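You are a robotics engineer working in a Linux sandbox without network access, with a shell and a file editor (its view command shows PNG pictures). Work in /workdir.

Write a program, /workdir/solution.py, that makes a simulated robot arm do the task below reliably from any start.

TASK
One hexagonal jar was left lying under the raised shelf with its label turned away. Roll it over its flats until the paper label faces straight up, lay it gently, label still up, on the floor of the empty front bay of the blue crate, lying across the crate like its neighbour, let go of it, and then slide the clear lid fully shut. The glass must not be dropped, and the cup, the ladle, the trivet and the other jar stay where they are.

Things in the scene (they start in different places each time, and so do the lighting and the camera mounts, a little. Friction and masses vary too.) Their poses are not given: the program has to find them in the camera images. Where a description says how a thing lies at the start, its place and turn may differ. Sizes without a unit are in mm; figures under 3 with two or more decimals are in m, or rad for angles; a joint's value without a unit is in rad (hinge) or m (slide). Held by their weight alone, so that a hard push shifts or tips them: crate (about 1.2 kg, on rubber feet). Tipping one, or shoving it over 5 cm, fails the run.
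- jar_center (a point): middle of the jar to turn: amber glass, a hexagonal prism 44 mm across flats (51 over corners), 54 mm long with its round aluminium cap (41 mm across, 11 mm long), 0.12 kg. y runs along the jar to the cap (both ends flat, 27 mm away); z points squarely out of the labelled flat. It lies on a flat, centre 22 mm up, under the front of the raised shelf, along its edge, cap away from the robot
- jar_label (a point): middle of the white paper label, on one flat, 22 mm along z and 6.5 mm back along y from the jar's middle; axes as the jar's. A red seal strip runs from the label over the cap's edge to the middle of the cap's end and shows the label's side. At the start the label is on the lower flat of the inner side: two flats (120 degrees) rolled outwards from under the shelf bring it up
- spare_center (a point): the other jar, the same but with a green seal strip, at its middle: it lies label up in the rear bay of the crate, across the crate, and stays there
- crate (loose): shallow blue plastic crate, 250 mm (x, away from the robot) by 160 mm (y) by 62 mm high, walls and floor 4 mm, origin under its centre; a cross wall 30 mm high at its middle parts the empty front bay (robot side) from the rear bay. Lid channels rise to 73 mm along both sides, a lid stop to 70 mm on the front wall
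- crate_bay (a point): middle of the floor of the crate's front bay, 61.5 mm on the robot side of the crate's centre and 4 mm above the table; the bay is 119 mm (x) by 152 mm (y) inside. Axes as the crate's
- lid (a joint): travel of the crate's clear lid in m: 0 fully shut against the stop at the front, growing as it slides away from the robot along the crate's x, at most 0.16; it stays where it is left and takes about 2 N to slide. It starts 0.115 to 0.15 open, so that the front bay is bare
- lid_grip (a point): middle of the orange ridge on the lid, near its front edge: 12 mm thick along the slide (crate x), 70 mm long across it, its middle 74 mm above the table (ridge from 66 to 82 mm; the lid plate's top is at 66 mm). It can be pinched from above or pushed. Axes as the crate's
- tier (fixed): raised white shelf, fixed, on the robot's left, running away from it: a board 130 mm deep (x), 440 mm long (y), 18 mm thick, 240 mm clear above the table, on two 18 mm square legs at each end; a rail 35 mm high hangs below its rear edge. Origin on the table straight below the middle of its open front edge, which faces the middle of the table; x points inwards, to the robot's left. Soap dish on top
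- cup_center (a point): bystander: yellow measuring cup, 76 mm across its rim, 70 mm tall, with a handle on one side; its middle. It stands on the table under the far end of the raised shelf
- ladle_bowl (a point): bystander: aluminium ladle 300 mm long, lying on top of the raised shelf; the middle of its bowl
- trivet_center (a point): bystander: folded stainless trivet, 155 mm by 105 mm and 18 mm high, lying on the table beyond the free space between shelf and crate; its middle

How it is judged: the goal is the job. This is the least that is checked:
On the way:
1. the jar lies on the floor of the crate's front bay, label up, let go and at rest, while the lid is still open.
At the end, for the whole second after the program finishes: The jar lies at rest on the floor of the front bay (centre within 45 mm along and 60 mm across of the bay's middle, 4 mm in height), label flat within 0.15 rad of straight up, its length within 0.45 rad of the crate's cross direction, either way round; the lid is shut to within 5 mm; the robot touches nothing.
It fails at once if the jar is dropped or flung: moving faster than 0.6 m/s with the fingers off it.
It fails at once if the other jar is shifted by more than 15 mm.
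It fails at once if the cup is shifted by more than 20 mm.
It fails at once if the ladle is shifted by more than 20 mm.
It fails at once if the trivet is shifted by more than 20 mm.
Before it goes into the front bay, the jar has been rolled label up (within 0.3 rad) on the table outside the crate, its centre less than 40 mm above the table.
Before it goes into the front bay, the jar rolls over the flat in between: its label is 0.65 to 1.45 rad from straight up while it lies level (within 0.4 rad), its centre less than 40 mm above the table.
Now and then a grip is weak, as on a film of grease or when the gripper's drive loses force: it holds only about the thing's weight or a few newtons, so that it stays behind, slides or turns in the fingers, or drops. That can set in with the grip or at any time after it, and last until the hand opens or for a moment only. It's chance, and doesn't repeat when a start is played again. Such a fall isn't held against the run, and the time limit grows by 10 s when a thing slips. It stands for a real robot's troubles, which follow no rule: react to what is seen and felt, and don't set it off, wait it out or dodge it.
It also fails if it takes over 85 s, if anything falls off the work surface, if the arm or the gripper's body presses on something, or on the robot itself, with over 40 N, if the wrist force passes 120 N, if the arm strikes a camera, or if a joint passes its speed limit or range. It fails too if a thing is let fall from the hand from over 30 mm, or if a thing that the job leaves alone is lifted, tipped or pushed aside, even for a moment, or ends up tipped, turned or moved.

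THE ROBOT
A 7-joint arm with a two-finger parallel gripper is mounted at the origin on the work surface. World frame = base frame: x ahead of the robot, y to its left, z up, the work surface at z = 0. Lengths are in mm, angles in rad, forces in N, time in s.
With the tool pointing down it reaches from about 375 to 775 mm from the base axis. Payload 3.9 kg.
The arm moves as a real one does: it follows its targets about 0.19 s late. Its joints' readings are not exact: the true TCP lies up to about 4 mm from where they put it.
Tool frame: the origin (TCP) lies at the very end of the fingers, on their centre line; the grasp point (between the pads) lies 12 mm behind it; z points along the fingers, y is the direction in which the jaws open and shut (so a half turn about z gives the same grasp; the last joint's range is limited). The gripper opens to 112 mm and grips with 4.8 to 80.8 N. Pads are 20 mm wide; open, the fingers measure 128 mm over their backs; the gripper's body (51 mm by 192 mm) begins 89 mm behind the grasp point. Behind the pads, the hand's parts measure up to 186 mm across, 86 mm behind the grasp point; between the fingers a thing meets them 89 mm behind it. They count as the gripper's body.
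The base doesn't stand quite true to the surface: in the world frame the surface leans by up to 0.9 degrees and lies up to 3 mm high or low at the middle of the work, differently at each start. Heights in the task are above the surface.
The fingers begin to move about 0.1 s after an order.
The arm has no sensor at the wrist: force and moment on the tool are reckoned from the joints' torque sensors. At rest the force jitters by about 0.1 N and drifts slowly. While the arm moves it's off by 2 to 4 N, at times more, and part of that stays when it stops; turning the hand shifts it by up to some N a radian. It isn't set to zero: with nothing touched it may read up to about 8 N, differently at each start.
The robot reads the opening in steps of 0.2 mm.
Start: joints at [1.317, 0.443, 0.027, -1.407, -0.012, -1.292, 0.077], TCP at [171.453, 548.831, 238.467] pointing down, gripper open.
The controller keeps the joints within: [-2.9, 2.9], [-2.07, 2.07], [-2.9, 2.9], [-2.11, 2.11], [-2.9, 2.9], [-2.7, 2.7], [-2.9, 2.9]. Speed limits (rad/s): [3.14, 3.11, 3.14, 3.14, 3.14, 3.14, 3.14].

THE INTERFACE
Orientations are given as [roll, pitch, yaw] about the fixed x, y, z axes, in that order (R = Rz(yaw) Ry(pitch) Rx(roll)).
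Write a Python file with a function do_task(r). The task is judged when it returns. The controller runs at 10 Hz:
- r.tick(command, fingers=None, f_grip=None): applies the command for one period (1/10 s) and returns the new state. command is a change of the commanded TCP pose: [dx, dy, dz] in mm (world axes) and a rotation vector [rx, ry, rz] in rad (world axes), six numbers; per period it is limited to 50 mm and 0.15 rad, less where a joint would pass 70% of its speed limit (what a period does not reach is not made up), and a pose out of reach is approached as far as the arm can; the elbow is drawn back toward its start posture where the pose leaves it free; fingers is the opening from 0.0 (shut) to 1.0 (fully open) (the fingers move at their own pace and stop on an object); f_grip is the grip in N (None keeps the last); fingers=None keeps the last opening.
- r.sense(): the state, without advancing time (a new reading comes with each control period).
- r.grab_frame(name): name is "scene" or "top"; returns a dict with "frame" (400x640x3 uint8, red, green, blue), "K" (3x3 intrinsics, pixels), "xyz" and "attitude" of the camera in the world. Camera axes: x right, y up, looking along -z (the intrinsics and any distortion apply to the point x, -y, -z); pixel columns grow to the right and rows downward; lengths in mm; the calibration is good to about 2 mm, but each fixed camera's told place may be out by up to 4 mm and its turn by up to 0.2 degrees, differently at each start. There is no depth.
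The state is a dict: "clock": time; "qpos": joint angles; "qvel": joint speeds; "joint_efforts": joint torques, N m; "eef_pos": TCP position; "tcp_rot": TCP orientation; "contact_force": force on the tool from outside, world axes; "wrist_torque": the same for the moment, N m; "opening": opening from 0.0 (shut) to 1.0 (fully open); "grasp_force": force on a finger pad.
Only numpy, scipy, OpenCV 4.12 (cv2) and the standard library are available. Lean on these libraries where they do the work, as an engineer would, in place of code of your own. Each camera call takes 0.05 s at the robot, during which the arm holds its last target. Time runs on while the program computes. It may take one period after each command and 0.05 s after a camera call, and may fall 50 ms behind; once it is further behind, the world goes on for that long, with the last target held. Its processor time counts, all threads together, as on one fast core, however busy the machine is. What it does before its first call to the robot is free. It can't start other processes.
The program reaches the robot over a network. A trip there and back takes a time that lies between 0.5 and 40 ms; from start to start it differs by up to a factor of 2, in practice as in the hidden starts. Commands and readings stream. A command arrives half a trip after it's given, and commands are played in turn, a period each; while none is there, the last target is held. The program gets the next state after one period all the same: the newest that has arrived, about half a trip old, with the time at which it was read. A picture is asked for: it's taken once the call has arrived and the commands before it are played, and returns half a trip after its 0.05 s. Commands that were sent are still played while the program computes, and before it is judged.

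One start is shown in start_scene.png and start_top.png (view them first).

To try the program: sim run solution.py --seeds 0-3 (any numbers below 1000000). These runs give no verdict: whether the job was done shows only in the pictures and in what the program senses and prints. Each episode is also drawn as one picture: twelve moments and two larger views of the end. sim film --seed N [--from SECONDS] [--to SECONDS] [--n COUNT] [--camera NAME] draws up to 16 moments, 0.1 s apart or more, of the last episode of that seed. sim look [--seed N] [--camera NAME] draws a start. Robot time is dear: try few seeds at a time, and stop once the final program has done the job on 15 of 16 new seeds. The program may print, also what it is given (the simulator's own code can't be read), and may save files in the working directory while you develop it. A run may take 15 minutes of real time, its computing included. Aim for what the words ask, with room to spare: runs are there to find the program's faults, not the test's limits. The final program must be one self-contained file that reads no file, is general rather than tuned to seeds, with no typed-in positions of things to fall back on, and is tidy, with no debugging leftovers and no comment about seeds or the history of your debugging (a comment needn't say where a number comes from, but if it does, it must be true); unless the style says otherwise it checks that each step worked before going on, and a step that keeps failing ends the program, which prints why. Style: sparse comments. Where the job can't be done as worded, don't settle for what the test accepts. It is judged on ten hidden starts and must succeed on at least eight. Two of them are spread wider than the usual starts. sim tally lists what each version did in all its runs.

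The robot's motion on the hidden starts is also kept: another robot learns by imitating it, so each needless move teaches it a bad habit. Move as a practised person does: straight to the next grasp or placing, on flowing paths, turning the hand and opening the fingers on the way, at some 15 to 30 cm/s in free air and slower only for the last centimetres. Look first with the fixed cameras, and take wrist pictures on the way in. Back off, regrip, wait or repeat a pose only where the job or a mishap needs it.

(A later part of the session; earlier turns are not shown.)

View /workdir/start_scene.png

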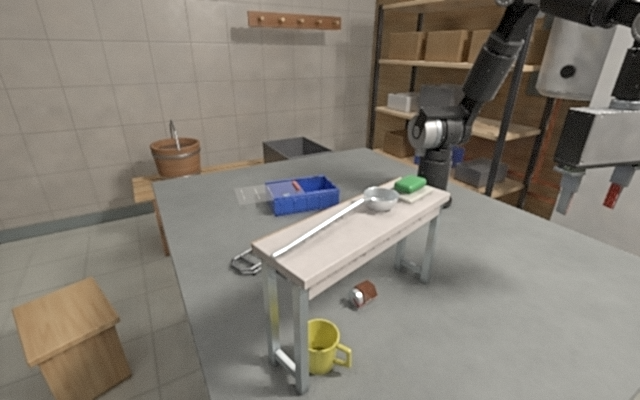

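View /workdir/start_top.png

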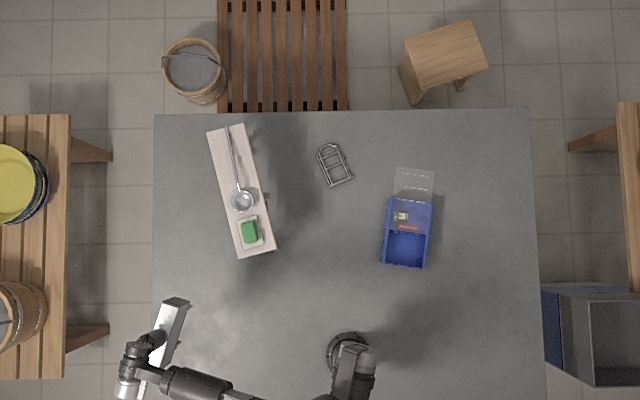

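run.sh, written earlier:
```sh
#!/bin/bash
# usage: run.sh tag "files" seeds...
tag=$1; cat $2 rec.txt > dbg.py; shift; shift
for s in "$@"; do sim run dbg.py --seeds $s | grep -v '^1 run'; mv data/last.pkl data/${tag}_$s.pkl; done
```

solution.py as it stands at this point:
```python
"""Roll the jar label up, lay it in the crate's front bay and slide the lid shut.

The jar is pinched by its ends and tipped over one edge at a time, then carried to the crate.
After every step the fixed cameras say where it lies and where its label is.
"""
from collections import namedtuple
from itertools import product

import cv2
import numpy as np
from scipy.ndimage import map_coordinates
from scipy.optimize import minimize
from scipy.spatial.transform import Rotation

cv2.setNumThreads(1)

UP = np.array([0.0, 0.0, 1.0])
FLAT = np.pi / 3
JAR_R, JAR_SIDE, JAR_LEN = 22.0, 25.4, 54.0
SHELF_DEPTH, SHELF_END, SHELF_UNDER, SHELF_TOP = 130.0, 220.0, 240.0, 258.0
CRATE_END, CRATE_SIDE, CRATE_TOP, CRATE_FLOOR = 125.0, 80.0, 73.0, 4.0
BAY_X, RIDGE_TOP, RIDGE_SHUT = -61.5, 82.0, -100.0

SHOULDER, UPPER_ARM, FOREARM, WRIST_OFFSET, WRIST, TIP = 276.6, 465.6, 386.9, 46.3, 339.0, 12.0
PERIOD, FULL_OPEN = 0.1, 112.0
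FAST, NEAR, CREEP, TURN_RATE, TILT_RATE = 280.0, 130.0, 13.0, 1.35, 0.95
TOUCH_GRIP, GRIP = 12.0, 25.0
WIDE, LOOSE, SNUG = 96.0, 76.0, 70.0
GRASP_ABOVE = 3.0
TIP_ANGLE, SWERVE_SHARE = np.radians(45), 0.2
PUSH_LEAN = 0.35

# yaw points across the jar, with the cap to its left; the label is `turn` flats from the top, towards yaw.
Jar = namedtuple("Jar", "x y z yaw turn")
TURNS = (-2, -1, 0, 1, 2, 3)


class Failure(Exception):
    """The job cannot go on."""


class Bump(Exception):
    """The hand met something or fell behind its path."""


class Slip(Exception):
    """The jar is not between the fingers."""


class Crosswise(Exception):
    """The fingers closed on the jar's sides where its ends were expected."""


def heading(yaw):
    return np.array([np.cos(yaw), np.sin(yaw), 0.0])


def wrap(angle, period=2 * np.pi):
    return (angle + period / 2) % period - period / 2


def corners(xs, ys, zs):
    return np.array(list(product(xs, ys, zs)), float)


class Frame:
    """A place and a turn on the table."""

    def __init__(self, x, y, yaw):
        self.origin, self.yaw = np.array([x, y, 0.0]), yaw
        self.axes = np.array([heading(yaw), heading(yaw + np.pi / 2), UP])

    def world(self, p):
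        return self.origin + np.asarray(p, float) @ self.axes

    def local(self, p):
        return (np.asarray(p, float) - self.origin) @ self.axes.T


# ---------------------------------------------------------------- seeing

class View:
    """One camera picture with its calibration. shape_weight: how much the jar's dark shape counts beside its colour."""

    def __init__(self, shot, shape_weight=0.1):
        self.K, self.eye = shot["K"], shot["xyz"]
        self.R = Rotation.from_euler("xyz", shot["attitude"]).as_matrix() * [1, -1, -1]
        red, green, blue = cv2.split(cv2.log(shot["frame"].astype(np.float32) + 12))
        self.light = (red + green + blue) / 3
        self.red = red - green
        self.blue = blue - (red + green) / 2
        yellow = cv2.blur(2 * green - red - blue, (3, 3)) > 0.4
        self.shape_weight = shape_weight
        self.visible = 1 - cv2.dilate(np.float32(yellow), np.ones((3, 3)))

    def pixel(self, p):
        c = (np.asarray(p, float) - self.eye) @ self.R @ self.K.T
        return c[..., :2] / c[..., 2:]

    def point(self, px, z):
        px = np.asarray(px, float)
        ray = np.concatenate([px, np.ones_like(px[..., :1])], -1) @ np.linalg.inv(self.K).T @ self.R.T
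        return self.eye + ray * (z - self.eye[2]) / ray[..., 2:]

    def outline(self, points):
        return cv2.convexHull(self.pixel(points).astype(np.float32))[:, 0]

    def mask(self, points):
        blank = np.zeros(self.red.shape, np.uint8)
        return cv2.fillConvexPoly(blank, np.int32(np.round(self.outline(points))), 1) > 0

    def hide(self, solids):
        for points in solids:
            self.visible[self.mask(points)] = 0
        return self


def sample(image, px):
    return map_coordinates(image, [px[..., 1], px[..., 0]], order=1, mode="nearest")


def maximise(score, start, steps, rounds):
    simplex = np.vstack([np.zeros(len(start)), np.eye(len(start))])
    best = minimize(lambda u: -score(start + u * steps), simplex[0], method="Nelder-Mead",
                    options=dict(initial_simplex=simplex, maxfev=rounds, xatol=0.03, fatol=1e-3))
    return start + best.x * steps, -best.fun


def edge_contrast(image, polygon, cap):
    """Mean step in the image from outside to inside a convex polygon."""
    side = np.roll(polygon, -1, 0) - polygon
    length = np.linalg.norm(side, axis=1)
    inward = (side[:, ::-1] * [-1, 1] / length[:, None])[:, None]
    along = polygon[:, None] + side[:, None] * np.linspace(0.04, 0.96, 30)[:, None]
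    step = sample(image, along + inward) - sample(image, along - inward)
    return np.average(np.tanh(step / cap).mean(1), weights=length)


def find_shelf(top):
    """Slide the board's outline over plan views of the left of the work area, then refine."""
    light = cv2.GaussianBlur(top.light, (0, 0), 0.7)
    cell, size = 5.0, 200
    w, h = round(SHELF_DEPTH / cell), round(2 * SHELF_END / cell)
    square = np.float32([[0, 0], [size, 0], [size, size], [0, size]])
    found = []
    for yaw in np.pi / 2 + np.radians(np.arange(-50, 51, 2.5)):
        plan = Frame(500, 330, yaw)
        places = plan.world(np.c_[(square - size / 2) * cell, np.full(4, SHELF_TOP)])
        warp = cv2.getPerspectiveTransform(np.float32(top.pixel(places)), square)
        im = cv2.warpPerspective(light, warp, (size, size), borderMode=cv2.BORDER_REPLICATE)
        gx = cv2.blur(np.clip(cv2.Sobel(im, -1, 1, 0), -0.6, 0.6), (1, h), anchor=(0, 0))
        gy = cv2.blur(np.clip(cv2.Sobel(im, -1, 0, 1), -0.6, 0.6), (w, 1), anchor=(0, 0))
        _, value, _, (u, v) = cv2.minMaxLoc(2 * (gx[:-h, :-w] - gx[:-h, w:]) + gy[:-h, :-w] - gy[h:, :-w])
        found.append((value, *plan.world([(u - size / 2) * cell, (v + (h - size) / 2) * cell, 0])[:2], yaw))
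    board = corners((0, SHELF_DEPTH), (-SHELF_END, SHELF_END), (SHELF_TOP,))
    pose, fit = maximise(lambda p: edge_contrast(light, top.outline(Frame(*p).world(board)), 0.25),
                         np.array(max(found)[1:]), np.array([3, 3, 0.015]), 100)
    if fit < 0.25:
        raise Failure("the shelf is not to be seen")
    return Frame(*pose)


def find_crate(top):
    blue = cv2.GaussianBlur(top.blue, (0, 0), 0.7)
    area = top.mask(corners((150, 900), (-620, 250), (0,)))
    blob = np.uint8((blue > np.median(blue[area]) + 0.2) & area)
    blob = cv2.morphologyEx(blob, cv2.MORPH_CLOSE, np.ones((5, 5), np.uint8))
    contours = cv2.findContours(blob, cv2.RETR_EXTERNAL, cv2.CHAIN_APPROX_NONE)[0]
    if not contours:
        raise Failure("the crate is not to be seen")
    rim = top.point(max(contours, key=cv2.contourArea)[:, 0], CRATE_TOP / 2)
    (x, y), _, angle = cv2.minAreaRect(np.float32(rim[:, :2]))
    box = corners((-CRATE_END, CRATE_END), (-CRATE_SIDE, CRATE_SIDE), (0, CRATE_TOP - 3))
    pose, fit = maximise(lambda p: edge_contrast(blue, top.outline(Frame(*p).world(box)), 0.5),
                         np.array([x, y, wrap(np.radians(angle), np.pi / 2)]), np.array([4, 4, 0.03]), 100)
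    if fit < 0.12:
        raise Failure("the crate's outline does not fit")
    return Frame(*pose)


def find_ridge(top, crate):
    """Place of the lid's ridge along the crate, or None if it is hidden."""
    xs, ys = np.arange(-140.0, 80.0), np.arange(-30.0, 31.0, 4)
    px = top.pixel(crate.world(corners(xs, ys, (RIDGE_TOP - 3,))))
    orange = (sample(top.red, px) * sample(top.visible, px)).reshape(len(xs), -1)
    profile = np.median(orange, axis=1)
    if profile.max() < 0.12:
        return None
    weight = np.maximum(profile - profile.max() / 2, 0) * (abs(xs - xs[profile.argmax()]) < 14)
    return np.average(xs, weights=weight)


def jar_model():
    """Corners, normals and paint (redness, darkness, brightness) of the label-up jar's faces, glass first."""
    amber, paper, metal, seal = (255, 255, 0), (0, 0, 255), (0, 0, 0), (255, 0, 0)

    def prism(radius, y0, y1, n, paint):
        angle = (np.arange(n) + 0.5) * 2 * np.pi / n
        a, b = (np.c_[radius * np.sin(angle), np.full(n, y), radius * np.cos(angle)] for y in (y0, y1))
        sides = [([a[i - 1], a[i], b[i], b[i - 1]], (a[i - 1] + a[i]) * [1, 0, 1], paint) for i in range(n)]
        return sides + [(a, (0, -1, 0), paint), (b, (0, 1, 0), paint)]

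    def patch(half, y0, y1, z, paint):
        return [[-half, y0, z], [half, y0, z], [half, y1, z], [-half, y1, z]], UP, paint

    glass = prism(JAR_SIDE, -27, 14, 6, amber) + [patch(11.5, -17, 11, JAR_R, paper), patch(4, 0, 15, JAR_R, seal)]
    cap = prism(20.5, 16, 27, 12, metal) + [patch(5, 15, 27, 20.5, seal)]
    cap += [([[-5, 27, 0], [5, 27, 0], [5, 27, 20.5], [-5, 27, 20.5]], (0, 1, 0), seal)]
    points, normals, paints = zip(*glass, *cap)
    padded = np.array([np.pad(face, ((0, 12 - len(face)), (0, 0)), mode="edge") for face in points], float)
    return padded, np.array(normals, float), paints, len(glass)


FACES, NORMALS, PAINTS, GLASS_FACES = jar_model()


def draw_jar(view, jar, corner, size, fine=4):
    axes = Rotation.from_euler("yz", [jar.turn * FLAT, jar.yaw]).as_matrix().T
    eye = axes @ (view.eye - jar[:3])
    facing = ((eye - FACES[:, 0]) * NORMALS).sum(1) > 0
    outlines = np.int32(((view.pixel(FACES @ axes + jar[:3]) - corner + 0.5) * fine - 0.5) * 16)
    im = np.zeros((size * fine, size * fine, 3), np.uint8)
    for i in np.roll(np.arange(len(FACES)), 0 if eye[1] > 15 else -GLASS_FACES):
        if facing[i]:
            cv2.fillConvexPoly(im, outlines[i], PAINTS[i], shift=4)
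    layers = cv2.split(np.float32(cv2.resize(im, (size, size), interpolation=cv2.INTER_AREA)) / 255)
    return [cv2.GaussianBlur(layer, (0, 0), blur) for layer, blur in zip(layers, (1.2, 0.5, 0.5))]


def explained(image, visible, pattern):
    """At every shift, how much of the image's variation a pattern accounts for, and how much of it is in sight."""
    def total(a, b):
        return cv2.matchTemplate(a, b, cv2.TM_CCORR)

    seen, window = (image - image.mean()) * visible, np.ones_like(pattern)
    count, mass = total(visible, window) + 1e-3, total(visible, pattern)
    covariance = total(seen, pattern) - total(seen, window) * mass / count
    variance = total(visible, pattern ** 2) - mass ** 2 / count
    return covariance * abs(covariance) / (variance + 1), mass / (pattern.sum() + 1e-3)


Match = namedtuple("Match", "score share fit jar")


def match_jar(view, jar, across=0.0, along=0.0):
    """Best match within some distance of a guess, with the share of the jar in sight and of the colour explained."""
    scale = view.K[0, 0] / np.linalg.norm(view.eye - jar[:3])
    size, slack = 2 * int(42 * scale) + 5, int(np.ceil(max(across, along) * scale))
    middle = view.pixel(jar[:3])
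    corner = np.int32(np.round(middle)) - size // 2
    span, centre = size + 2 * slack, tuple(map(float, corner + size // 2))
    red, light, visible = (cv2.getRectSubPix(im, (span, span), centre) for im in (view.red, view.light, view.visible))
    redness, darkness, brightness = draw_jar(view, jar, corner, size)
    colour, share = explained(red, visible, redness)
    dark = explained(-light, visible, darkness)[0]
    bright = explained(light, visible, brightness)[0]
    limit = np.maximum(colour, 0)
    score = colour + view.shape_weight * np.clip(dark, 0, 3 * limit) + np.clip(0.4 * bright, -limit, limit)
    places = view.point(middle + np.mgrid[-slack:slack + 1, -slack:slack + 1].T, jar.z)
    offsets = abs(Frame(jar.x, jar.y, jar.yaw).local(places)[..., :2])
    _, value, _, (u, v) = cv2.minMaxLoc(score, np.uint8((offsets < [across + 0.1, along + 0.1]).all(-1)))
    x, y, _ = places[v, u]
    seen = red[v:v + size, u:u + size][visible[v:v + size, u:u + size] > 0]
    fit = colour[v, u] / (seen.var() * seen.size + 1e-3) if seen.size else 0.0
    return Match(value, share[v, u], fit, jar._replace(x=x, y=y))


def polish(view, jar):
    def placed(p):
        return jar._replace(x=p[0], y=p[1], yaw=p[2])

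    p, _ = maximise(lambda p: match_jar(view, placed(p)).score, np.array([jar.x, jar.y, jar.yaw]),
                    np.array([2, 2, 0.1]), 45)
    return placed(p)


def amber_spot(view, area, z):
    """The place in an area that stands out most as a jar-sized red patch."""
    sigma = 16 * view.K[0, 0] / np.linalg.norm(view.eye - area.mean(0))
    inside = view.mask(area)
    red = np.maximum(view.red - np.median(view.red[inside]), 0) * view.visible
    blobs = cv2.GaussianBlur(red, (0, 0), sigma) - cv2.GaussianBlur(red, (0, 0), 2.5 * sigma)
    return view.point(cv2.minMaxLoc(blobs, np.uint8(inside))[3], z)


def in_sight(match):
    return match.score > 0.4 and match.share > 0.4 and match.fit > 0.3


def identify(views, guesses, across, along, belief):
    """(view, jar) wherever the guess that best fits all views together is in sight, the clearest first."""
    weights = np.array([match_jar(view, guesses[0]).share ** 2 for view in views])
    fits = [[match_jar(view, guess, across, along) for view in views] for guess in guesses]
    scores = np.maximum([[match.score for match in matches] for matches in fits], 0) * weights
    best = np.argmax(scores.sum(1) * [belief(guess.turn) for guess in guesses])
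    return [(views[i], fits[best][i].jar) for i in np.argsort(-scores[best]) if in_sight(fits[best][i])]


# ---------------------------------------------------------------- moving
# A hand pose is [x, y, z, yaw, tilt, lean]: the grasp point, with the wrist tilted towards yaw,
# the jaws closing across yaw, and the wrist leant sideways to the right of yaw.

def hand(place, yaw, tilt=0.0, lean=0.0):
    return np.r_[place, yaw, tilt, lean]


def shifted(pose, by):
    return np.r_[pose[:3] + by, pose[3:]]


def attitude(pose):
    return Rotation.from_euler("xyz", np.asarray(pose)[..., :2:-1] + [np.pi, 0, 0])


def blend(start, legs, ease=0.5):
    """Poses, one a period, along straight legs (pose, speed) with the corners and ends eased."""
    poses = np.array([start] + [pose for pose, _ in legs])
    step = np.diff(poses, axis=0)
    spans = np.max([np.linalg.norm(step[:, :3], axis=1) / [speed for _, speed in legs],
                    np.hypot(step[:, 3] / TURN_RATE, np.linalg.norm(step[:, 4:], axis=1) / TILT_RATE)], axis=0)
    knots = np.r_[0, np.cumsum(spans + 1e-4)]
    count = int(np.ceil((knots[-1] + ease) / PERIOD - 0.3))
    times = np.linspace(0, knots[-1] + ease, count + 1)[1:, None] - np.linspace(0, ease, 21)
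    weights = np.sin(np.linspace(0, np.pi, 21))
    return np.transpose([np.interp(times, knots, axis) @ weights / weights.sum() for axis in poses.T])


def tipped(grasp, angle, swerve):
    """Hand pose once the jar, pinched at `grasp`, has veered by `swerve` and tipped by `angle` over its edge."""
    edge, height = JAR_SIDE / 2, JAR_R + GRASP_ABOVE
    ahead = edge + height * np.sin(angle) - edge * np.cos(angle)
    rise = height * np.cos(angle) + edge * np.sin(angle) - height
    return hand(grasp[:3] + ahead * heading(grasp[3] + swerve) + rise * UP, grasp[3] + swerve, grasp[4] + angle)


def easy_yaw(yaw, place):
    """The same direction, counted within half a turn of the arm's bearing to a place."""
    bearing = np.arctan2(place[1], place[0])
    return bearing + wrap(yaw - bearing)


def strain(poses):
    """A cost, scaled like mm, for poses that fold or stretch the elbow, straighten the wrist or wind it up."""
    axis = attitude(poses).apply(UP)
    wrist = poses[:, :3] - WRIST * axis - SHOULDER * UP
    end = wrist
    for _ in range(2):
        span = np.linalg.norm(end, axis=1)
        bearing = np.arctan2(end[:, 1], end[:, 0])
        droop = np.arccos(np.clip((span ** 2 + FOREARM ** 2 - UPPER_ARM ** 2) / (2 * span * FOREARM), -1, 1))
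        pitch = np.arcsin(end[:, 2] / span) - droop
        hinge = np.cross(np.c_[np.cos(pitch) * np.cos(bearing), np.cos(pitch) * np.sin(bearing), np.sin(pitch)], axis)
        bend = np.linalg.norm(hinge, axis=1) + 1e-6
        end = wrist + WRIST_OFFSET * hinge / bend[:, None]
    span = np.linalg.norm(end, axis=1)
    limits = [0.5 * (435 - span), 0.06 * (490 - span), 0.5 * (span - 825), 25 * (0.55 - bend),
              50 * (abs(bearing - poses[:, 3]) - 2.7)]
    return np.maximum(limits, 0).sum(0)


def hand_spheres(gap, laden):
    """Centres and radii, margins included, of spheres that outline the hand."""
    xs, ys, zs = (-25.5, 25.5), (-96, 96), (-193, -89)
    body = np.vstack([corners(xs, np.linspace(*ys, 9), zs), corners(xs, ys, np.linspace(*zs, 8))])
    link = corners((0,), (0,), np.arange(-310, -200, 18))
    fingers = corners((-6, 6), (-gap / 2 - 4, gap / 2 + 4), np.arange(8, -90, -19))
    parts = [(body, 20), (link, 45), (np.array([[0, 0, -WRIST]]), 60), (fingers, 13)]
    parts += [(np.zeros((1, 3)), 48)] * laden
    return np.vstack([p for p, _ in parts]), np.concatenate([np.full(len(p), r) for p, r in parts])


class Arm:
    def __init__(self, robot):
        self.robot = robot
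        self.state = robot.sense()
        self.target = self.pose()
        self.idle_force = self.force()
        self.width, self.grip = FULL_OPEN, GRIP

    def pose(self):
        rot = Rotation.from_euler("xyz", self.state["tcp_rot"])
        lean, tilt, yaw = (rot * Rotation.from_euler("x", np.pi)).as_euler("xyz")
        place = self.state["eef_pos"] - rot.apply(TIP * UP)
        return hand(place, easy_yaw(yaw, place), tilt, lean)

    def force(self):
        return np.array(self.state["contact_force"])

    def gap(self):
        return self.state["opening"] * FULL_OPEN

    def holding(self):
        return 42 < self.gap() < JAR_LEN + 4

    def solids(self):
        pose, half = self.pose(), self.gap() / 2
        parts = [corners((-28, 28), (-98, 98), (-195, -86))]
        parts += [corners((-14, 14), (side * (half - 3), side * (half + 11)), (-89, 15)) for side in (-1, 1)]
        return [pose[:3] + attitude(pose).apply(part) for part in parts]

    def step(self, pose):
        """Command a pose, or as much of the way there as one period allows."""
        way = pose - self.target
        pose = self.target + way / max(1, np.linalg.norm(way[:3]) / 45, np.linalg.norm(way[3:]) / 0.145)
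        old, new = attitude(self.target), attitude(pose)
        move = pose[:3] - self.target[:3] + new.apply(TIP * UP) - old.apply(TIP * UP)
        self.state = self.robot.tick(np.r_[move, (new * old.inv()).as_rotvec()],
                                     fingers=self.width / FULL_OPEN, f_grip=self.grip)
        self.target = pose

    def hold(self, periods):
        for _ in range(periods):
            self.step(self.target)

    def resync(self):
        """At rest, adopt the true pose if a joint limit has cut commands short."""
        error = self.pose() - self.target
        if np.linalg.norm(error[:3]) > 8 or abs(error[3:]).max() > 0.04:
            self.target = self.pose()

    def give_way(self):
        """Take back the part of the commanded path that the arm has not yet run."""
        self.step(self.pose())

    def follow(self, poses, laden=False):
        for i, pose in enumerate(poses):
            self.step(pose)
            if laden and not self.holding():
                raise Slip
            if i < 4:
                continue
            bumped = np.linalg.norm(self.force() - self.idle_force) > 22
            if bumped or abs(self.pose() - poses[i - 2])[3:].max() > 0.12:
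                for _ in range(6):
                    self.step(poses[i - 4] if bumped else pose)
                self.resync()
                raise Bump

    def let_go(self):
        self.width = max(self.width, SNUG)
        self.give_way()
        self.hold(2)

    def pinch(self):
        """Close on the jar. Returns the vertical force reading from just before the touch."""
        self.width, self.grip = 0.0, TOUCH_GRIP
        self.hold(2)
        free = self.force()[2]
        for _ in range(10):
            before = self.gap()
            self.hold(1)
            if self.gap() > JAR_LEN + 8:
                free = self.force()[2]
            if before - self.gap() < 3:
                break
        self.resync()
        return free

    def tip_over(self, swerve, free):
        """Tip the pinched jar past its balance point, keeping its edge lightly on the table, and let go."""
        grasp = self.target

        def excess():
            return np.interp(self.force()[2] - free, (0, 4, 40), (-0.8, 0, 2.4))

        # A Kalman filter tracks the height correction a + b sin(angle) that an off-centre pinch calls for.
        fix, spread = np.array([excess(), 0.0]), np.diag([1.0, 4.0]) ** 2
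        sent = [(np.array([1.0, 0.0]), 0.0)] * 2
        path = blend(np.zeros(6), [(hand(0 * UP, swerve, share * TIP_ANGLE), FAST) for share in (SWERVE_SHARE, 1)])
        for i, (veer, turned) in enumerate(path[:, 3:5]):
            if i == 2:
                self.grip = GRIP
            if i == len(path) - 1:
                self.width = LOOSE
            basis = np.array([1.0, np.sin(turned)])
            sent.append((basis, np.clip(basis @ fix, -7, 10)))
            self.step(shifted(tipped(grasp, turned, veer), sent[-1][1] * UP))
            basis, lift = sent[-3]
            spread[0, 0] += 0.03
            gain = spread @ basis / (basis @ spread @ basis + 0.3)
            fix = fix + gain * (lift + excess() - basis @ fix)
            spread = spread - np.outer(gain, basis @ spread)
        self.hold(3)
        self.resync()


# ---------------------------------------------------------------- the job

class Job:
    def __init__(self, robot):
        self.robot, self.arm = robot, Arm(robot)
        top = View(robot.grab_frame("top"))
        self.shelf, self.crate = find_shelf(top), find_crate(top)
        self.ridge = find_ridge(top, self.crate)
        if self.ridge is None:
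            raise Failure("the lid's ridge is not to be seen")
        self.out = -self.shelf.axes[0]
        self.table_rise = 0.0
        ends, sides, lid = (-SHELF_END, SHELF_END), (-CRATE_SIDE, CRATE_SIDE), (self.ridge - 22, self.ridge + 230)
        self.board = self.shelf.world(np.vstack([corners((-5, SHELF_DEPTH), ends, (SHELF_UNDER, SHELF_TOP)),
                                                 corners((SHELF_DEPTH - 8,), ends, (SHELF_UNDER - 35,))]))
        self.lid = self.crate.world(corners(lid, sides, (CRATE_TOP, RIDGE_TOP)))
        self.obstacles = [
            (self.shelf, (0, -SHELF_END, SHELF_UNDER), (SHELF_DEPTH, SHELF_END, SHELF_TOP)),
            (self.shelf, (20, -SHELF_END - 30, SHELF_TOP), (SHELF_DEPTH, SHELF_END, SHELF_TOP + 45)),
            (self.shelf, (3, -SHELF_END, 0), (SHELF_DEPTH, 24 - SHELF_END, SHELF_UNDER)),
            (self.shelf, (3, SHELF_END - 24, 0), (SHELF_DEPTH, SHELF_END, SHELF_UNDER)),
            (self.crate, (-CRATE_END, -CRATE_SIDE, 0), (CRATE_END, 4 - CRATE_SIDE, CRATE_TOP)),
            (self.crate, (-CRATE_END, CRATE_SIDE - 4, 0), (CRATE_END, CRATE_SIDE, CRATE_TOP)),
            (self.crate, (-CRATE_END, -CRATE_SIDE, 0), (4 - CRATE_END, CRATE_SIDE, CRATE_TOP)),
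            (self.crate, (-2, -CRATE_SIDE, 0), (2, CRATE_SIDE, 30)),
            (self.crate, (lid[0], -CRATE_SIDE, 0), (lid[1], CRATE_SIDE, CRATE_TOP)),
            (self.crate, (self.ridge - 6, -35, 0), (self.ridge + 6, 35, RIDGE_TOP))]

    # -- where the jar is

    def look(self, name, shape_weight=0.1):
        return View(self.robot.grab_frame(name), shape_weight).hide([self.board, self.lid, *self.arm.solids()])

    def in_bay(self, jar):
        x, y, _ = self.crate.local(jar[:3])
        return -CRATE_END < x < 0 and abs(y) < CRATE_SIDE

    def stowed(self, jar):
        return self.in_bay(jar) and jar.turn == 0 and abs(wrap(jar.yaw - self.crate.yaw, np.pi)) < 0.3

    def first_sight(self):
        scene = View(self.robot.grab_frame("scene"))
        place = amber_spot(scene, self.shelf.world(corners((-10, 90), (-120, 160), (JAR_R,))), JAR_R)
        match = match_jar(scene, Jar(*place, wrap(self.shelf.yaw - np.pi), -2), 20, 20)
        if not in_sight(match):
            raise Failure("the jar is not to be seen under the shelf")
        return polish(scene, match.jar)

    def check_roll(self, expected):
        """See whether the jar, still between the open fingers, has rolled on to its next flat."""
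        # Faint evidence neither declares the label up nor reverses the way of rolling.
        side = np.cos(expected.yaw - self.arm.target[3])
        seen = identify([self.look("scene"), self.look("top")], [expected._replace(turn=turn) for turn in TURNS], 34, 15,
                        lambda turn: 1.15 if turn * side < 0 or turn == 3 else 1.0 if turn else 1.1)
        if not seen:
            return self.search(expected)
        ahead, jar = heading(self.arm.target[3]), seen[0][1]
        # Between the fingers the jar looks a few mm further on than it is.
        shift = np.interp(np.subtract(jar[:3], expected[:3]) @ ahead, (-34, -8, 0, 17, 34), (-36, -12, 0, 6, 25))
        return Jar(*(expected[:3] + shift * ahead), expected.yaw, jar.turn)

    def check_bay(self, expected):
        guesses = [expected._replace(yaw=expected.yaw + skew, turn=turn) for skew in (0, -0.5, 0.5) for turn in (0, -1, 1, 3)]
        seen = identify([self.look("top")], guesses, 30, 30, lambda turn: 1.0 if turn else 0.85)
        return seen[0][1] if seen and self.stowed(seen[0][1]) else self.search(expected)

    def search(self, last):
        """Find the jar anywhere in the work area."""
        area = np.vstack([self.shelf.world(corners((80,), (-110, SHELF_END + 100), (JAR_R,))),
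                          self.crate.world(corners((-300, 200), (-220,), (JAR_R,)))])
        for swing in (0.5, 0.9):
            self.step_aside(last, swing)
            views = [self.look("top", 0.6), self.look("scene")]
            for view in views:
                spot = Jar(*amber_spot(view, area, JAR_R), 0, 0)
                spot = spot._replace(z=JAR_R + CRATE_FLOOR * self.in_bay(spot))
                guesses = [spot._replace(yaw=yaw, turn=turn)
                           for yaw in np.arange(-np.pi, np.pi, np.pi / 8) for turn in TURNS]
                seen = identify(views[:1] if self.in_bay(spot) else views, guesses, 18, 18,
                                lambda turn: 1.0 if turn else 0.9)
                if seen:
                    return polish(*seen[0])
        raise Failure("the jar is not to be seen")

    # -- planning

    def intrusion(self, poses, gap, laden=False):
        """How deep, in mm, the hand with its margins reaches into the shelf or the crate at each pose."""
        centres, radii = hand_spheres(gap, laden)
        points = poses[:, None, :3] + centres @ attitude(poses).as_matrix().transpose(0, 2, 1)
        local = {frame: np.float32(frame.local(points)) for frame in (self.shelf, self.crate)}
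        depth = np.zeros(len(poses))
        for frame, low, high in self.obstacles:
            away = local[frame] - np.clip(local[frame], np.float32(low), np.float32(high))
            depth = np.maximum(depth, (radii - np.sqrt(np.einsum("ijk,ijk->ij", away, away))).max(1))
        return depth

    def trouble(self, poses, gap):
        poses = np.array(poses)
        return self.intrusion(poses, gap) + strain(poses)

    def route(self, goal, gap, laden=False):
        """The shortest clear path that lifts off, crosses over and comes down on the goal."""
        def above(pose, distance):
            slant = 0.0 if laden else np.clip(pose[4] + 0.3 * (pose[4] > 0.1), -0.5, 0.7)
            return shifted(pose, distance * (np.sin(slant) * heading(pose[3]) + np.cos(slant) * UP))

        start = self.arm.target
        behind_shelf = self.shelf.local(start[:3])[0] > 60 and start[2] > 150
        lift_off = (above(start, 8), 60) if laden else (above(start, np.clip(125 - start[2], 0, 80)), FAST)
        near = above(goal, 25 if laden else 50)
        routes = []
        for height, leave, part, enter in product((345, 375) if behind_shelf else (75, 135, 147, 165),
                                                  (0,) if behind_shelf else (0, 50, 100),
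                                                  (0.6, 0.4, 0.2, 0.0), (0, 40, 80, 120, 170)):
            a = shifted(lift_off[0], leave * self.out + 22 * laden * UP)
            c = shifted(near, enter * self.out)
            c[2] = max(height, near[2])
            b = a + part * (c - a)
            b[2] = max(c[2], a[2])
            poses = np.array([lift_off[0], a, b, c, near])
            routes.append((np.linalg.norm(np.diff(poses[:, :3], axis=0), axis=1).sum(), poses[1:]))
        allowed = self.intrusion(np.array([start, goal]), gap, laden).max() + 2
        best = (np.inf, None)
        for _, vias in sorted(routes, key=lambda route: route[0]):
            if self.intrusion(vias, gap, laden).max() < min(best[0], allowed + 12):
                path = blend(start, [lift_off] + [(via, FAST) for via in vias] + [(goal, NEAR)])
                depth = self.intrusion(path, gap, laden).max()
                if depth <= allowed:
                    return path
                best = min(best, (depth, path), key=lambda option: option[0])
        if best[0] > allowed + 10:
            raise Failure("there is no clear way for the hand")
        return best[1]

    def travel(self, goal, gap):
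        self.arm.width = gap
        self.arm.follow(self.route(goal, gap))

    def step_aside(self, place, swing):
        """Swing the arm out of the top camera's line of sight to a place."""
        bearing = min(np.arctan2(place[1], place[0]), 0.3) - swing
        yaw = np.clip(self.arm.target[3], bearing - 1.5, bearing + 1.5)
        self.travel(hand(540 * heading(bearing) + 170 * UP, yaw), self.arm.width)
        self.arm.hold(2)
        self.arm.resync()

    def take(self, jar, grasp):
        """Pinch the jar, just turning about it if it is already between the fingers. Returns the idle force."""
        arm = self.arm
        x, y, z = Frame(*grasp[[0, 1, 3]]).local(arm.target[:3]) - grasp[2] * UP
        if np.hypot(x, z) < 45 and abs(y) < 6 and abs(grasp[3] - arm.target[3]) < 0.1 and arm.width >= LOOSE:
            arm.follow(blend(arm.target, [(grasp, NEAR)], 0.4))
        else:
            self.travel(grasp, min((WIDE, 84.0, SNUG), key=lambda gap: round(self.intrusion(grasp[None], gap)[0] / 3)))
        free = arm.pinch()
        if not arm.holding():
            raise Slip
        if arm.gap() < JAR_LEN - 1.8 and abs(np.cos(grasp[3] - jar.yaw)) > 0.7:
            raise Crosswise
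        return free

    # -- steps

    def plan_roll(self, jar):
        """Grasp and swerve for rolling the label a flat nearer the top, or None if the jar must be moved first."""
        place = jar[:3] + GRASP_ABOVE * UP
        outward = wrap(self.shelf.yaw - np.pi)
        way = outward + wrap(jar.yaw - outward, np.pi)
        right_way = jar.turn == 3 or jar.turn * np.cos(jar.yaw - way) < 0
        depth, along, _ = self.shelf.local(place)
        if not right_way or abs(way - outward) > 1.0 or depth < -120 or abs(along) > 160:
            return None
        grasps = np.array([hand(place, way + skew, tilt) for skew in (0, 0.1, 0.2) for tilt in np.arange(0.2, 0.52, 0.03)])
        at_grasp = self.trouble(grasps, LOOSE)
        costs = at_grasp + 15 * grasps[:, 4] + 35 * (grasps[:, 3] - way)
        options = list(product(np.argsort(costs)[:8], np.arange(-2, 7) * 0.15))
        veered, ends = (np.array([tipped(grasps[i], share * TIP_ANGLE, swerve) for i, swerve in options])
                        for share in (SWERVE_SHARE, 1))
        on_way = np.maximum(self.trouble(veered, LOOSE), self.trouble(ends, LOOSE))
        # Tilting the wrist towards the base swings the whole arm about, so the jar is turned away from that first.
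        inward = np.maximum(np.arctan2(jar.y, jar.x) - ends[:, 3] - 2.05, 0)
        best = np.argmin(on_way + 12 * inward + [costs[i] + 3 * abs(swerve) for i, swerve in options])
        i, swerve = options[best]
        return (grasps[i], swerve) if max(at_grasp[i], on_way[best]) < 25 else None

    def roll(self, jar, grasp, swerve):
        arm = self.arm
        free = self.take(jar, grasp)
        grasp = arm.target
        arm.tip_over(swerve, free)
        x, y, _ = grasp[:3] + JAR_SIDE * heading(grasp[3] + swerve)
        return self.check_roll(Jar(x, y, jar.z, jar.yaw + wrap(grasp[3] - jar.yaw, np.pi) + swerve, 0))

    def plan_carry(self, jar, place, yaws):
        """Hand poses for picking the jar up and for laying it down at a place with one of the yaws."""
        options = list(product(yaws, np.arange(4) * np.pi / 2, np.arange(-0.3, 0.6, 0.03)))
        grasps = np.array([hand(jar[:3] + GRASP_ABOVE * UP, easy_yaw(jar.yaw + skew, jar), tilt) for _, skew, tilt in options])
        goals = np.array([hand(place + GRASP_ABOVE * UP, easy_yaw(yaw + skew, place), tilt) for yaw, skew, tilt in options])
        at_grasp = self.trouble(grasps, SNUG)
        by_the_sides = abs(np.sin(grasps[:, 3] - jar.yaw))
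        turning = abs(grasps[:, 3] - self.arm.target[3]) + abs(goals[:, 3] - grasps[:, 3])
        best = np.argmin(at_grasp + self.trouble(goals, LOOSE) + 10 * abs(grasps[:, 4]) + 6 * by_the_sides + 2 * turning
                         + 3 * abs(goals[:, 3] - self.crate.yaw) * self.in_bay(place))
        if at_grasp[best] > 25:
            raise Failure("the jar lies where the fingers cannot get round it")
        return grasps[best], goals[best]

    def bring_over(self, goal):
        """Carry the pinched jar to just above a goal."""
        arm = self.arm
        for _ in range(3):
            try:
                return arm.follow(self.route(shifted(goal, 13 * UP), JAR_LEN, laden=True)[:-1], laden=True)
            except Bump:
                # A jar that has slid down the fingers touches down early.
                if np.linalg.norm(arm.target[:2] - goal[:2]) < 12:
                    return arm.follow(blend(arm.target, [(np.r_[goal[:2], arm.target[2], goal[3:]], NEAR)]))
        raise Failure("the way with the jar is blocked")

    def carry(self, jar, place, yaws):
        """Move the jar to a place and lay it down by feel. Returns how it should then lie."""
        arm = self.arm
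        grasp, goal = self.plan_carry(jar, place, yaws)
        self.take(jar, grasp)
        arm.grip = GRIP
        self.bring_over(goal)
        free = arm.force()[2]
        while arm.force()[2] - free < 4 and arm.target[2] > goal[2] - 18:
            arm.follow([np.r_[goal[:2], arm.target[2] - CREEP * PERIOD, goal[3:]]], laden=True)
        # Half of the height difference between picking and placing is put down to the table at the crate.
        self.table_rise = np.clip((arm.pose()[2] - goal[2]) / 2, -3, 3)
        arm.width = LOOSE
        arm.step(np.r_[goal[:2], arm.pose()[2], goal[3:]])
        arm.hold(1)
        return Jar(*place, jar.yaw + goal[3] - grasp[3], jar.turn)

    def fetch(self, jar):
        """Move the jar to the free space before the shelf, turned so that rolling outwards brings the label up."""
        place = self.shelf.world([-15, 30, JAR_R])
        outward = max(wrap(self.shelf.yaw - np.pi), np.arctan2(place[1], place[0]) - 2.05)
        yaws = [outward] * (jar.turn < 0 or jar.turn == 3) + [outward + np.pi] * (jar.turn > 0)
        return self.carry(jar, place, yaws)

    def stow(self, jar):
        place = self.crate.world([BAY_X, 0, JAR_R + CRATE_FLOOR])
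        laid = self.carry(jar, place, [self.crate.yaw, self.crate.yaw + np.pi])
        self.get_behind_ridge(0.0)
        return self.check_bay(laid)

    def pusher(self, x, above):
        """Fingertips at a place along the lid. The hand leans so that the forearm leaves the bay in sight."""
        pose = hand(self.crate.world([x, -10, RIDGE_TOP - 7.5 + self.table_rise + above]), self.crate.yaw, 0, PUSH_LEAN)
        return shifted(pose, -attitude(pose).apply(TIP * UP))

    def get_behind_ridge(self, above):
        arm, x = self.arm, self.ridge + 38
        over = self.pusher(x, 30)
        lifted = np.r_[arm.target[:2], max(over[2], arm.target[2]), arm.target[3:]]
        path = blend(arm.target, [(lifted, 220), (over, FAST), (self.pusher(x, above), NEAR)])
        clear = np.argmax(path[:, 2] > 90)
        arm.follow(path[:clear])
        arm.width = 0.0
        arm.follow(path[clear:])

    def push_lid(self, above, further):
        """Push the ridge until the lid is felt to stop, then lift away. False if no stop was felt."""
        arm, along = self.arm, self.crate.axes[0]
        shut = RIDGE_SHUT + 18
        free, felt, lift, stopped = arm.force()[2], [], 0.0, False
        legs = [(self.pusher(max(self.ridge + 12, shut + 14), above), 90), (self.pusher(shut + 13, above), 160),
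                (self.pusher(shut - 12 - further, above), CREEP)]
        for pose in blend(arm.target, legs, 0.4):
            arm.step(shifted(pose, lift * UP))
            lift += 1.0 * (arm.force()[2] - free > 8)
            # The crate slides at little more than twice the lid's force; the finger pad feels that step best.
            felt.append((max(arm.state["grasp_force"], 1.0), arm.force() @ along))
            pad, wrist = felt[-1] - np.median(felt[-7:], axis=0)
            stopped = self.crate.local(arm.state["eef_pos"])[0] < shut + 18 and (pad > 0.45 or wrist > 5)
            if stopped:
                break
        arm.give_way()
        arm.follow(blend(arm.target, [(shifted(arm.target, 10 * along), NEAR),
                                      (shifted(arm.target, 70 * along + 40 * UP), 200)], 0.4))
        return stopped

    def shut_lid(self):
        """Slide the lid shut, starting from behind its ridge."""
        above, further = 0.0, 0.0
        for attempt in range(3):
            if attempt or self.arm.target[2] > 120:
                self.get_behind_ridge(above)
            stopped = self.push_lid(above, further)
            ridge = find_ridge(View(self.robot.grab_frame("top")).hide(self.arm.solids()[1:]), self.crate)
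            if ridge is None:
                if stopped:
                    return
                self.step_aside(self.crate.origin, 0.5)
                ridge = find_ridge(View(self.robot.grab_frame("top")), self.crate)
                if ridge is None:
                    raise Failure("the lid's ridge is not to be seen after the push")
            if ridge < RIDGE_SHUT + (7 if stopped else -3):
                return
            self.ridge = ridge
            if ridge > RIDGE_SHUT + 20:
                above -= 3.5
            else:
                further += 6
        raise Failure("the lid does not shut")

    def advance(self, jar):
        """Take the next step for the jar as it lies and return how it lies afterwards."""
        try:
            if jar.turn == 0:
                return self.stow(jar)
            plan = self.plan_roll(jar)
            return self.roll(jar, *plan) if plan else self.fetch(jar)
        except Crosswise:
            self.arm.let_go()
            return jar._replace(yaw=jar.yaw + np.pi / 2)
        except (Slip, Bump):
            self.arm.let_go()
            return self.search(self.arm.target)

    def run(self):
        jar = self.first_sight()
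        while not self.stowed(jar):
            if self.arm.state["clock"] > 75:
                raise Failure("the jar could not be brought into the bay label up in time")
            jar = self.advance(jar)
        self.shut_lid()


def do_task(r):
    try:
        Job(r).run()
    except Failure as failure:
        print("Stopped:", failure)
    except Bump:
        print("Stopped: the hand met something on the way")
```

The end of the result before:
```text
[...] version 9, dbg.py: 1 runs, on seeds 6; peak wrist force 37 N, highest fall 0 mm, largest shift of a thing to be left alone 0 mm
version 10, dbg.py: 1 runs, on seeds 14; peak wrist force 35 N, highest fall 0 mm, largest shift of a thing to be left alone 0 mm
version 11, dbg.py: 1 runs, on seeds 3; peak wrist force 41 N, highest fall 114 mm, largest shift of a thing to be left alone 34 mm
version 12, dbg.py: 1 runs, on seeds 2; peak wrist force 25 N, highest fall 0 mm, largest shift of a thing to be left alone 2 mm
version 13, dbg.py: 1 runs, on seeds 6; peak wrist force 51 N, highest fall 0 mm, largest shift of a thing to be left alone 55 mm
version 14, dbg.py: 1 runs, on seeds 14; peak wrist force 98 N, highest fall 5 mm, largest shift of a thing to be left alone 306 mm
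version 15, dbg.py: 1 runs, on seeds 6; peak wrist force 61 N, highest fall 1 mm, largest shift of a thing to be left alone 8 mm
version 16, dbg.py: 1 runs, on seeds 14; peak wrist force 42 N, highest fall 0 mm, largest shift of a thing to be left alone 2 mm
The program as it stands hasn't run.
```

```bash
cd /workdir && cat -n solution.py | sed -n 797,900p; cat run.sh; cat trace.txt; cat ed.py; ls; sim --help
```

```text
   797	    def advance(self, jar):
   798	        """Take the next step for the jar as it lies and return how it lies afterwards."""
   799	        try:
   800	            if jar.turn == 0:
   801	                return self.stow(jar)
   802	            plan = self.plan_roll(jar)
   803	            return self.roll(jar, *plan) if plan else self.fetch(jar)
   804	        except Crosswise:
   805	            self.arm.let_go()
   806	            return jar._replace(yaw=jar.yaw + np.pi / 2)
   807	        except (Slip, Bump):
   808	            self.arm.let_go()
   809	            return self.search(self.arm.target)
   810	
   811	    def run(self):
   812	        jar = self.first_sight()
   813	        while not self.stowed(jar):
   814	            if self.arm.state["clock"] > 75:
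   815	                raise Failure("the jar could not be brought into the bay label up in time")
   816	            jar = self.advance(jar)
   817	        self.shut_lid()
   818	
   819	
   820	def do_task(r):
   821	    try:
   822	        Job(r).run()
   823	    except Failure as failure:
   824	        print("Stopped:", failure)
   825	    except Bump:
   826	        print("Stopped: the hand met something on the way")
#!/bin/bash
# usage: run.sh tag "files" seeds...
tag=$1; cat $2 rec.txt > dbg.py; shift; shift
for s in "$@"; do sim run dbg.py --seeds $s | grep -v '^1 run'; mv data/last.pkl data/${tag}_$s.pkl; done

import time as _t
np.set_printoptions(precision=2, suppress=True, linewidth=200)
def _fmt(v):
    if isinstance(v, Jar): return 'Jar(%.0f,%.0f,%.0f,yaw %.2f,turn %d)' % v
    if isinstance(v, tuple): return '(' + ','.join(_fmt(x) for x in v) + ')'
    if isinstance(v, (float, np.floating)): return '%.2f' % v
    if isinstance(v, np.ndarray) and v.ndim > 1: return 'path%d' % len(v)
    return str(v)
def _trace(name):
    f = getattr(Job, name)
    def g(s, *a, **k):
        t = _t.process_time(); r = f(s, *a, **k)
        print('%5.1f' % s.arm.state['clock'], name, _fmt(a) if name.startswith('check') else '', '->', _fmt(r), 'cpu %.3f' % (_t.process_time() - t), 'ridge %.1f' % s.ridge if name=='shut_lid' else '')
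        return r
    setattr(Job, name, g)
for _n in ('first_sight', 'check_roll', 'check_bay', 'search', 'plan_roll', 'route', 'carry', 'shut_lid'): _trace(_n)
_tip = Arm.tip_over
def _tip2(s, w, free):
    st = s.step; F = []; Z = []
    def step(p):
        st(p); F.append(s.force()[2] - free)
    s.step = step; g = s.gap(); gf = s.state['grasp_force']; z0 = s.target.copy(); f0 = s.force()[2] - free
    _tip(s, w, free); del s.step
    print('      tip gap %.1f grip %.1f f0 %.0f' % (g, gf, f0), np.round(F).astype(int), 'dz %.1f' % (s.target - tipped(z0, TIP_ANGLE, w))[2], 'err', s.pose() - s.target, 'q', s.state['qpos'])
Arm.tip_over = _tip2
s=open('solution.py').read()
def rep(a,b,new):
    global s
    i=s.index(a);j=s.index(b,i);s=s[:i]+new+s[j:]
def sub(a,b):
    global s
    assert a in s,a
    s=s.replace(a,b)
def save(): open('solution.py','w').write(s)
data
dbg.py
e0.png
e1.png
e2.png
ed.py
ex.py
fA.txt
fB.txt
fB1.txt
fB2.txt
fB3.txt
fake.py
fk.py
grab.py
ik.py
ik2.py
keep.py
lg.py
m_scene0.png
m_scene1.png
m_top0.png
m_top1.png
mont.py
mot.py
pics
pl.py
rec.txt
run.sh
sh.py
sh2.py
solution.py
start_scene.png
start_top.png
t1.py
t2.py
t3.py
t4.py
t5.py
t6.py
t7.py
t8.py
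t9.py
trace.txt
v.py
vis.py
z1.png
z2.png
z3.png
zoom.py
usage: sim [-h] {run,look,film,tally} ...

positional arguments:
  {run,look,film,tally}

options:
  -h, --help            show this help message and exit
```

```bash
cd /workdir && cat > /tmp/e.py <<'EOF'
exec(open('ed.py').read())
sub('''    def route(self, goal, gap, laden=False):''','''    def route(self, goal, gap, laden=False, arrival=NEAR):''')
sub('''+ [(goal, NEAR)])
                depth''','''+ [(goal, arrival)])
                depth''')
sub('''    def travel(self, goal, gap):
        self.arm.width = gap
        self.arm.follow(self.route(goal, gap))
''','''    def travel(self, goal, gap, arrival=NEAR):
        self.arm.width = gap
        self.arm.follow(self.route(goal, gap, arrival=arrival))
''')
sub('''            self.travel(grasp, min((WIDE, 84.0, SNUG), key=lambda gap: round(self.intrusion(grasp[None], gap)[0] / 3)))
''','''            gap = min((WIDE, 84.0, SNUG), key=lambda gap: round(self.intrusion(grasp[None], gap)[0] / 3))
            self.travel(grasp, gap, NEAR if gap > SNUG else NEAR / 3)
''')
sub('''"""One camera picture with its calibration. shape_weight: how much the jar's dark shape counts beside its colour."""''',
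 '''"""A calibrated camera picture. shape_weight: how much the jar's dark shape counts beside its colour."""''')
sub('''        seen = identify([self.look("scene"), self.look("top")], [expected._replace(turn=turn) for turn in TURNS], 34, 15,
''','''        guesses = [expected._replace(turn=turn) for turn in TURNS]
        seen = identify([self.look("scene"), self.look("top")], guesses, 34, 15,
''')
sub('''        guesses = [expected._replace(yaw=expected.yaw + skew, turn=turn) for skew in (0, -0.5, 0.5) for turn in (0, -1, 1, 3)]
''','''        guesses = [expected._replace(yaw=expected.yaw + skew, turn=turn)
                   for skew in (0, -0.5, 0.5) for turn in (0, -1, 1, 3)]
''')
sub('''        grasps = np.array([hand(place, way + skew, tilt) for skew in (0, 0.1, 0.2) for tilt in np.arange(0.2, 0.52, 0.03)])
''','''        grasps = np.array([hand(place, way + skew, tilt)
                           for skew in (0, 0.1, 0.2) for tilt in np.arange(0.2, 0.52, 0.03)])
''')
sub('''        grasps = np.array([hand(jar[:3] + GRASP_ABOVE * UP, easy_yaw(jar.yaw + skew, jar), tilt) for _, skew, tilt in options])
        goals = np.array([hand(place + GRASP_ABOVE * UP, easy_yaw(yaw + skew, place), tilt) for yaw, skew, tilt in options])
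''','''        pick, put = jar[:3] + GRASP_ABOVE * UP, place + GRASP_ABOVE * UP
        grasps = np.array([hand(pick, easy_yaw(jar.yaw + skew, pick), tilt) for _, skew, tilt in options])
        goals = np.array([hand(put, easy_yaw(yaw + skew, put), tilt) for yaw, skew, tilt in options])
''')
save()
EOF
python3 /tmp/e.py; awk 'length>120{print FILENAME": "FNR}' solution.py; python3 -m pyflakes solution.py 2>&1 | head; python3 fake.py 0 1 2 3 4 5 6 7 8 9 10 11 12 13 14 15 2>&1 | tail -20
```

```text
seed 14
  0.0 first_sight  -> Jar(490,328,22,yaw -1.51,turn -2) cpu 0.142 
  0.0 plan_roll  -> ([489.88 328.01  25.    -1.51   0.41   0.  ],0.15) cpu 0.007 
  0.0 route  -> path42 cpu 0.056 
      tip gap 54.0 grip 25.0 f0 0 [0 0 0 0 0 0 0 0 0 0 0 0 0 0 0 0 0] dz -4.9 err [-0. -0. -0.  0.  0. -0.] q [-0.17  1.03  0.27 -1.62  1.05 -1.17  0.6 ]
  6.4 plan_roll  -> ([495.14 303.16  25.    -1.36   0.32   0.  ],0.00) cpu 0.007 
      tip gap 54.0 grip 25.0 f0 0 [0 0 0 0 0 0 0 0 0 0 0 0 0 0 0 0] dz -4.6 err [-0. -0. -0.  0. -0.  0.] q [-0.13  0.98  0.2  -1.62  1.02 -1.17  0.63]
 11.3 route  -> path29 cpu 0.197 
 16.8 carry  -> Jar(558,-163,26,yaw -0.03,turn 0) cpu 0.254 
  T 22.7 qmin [-0.47  0.33 -0.35 -1.72 -0.09 -1.62 -0.59] qmax [ 1.32  1.03  0.32 -1.01  1.05 -0.7   1.51] v 1.14
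seed 15
  0.0 first_sight  -> Jar(502,247,22,yaw -1.96,turn -2) cpu 0.146 
  0.0 plan_roll  -> ([502.14 247.42  25.    -1.96   0.44   0.  ],0.45) cpu 0.007 
  0.0 route  -> path44 cpu 0.015 
      tip gap 54.0 grip 25.0 f0 0 [0 0 0 0 0 0 0 0 0 0 0 0 0 0 0 0 0 0 0] dz -5.8 err [-0. -0.  0.  0. -0.  0.] q [-0.36  1.03  0.29 -1.7   1.05 -1.16  0.53]
  6.8 plan_roll  -> ([503.65 222.06  25.    -1.51   0.35   0.  ],0.00) cpu 0.007 
      tip gap 54.0 grip 25.0 f0 0 [0 0 0 0 0 0 0 0 0 0 0 0 0 0 0 0] dz -4.6 err [-0. -0.  0.  0. -0. -0.] q [-0.31  0.98  0.19 -1.7   1.04 -1.17  0.55]
 11.7 route  -> path32 cpu 0.181 
 17.5 carry  -> Jar(415,-305,26,yaw 0.19,turn 0) cpu 0.241 
  T 23.5 qmin [-0.78  0.16 -0.4  -1.94 -0.2  -1.58 -1.04] qmax [ 1.32  1.03  0.35 -1.21  1.06 -0.47  1.87] v 1.27
```

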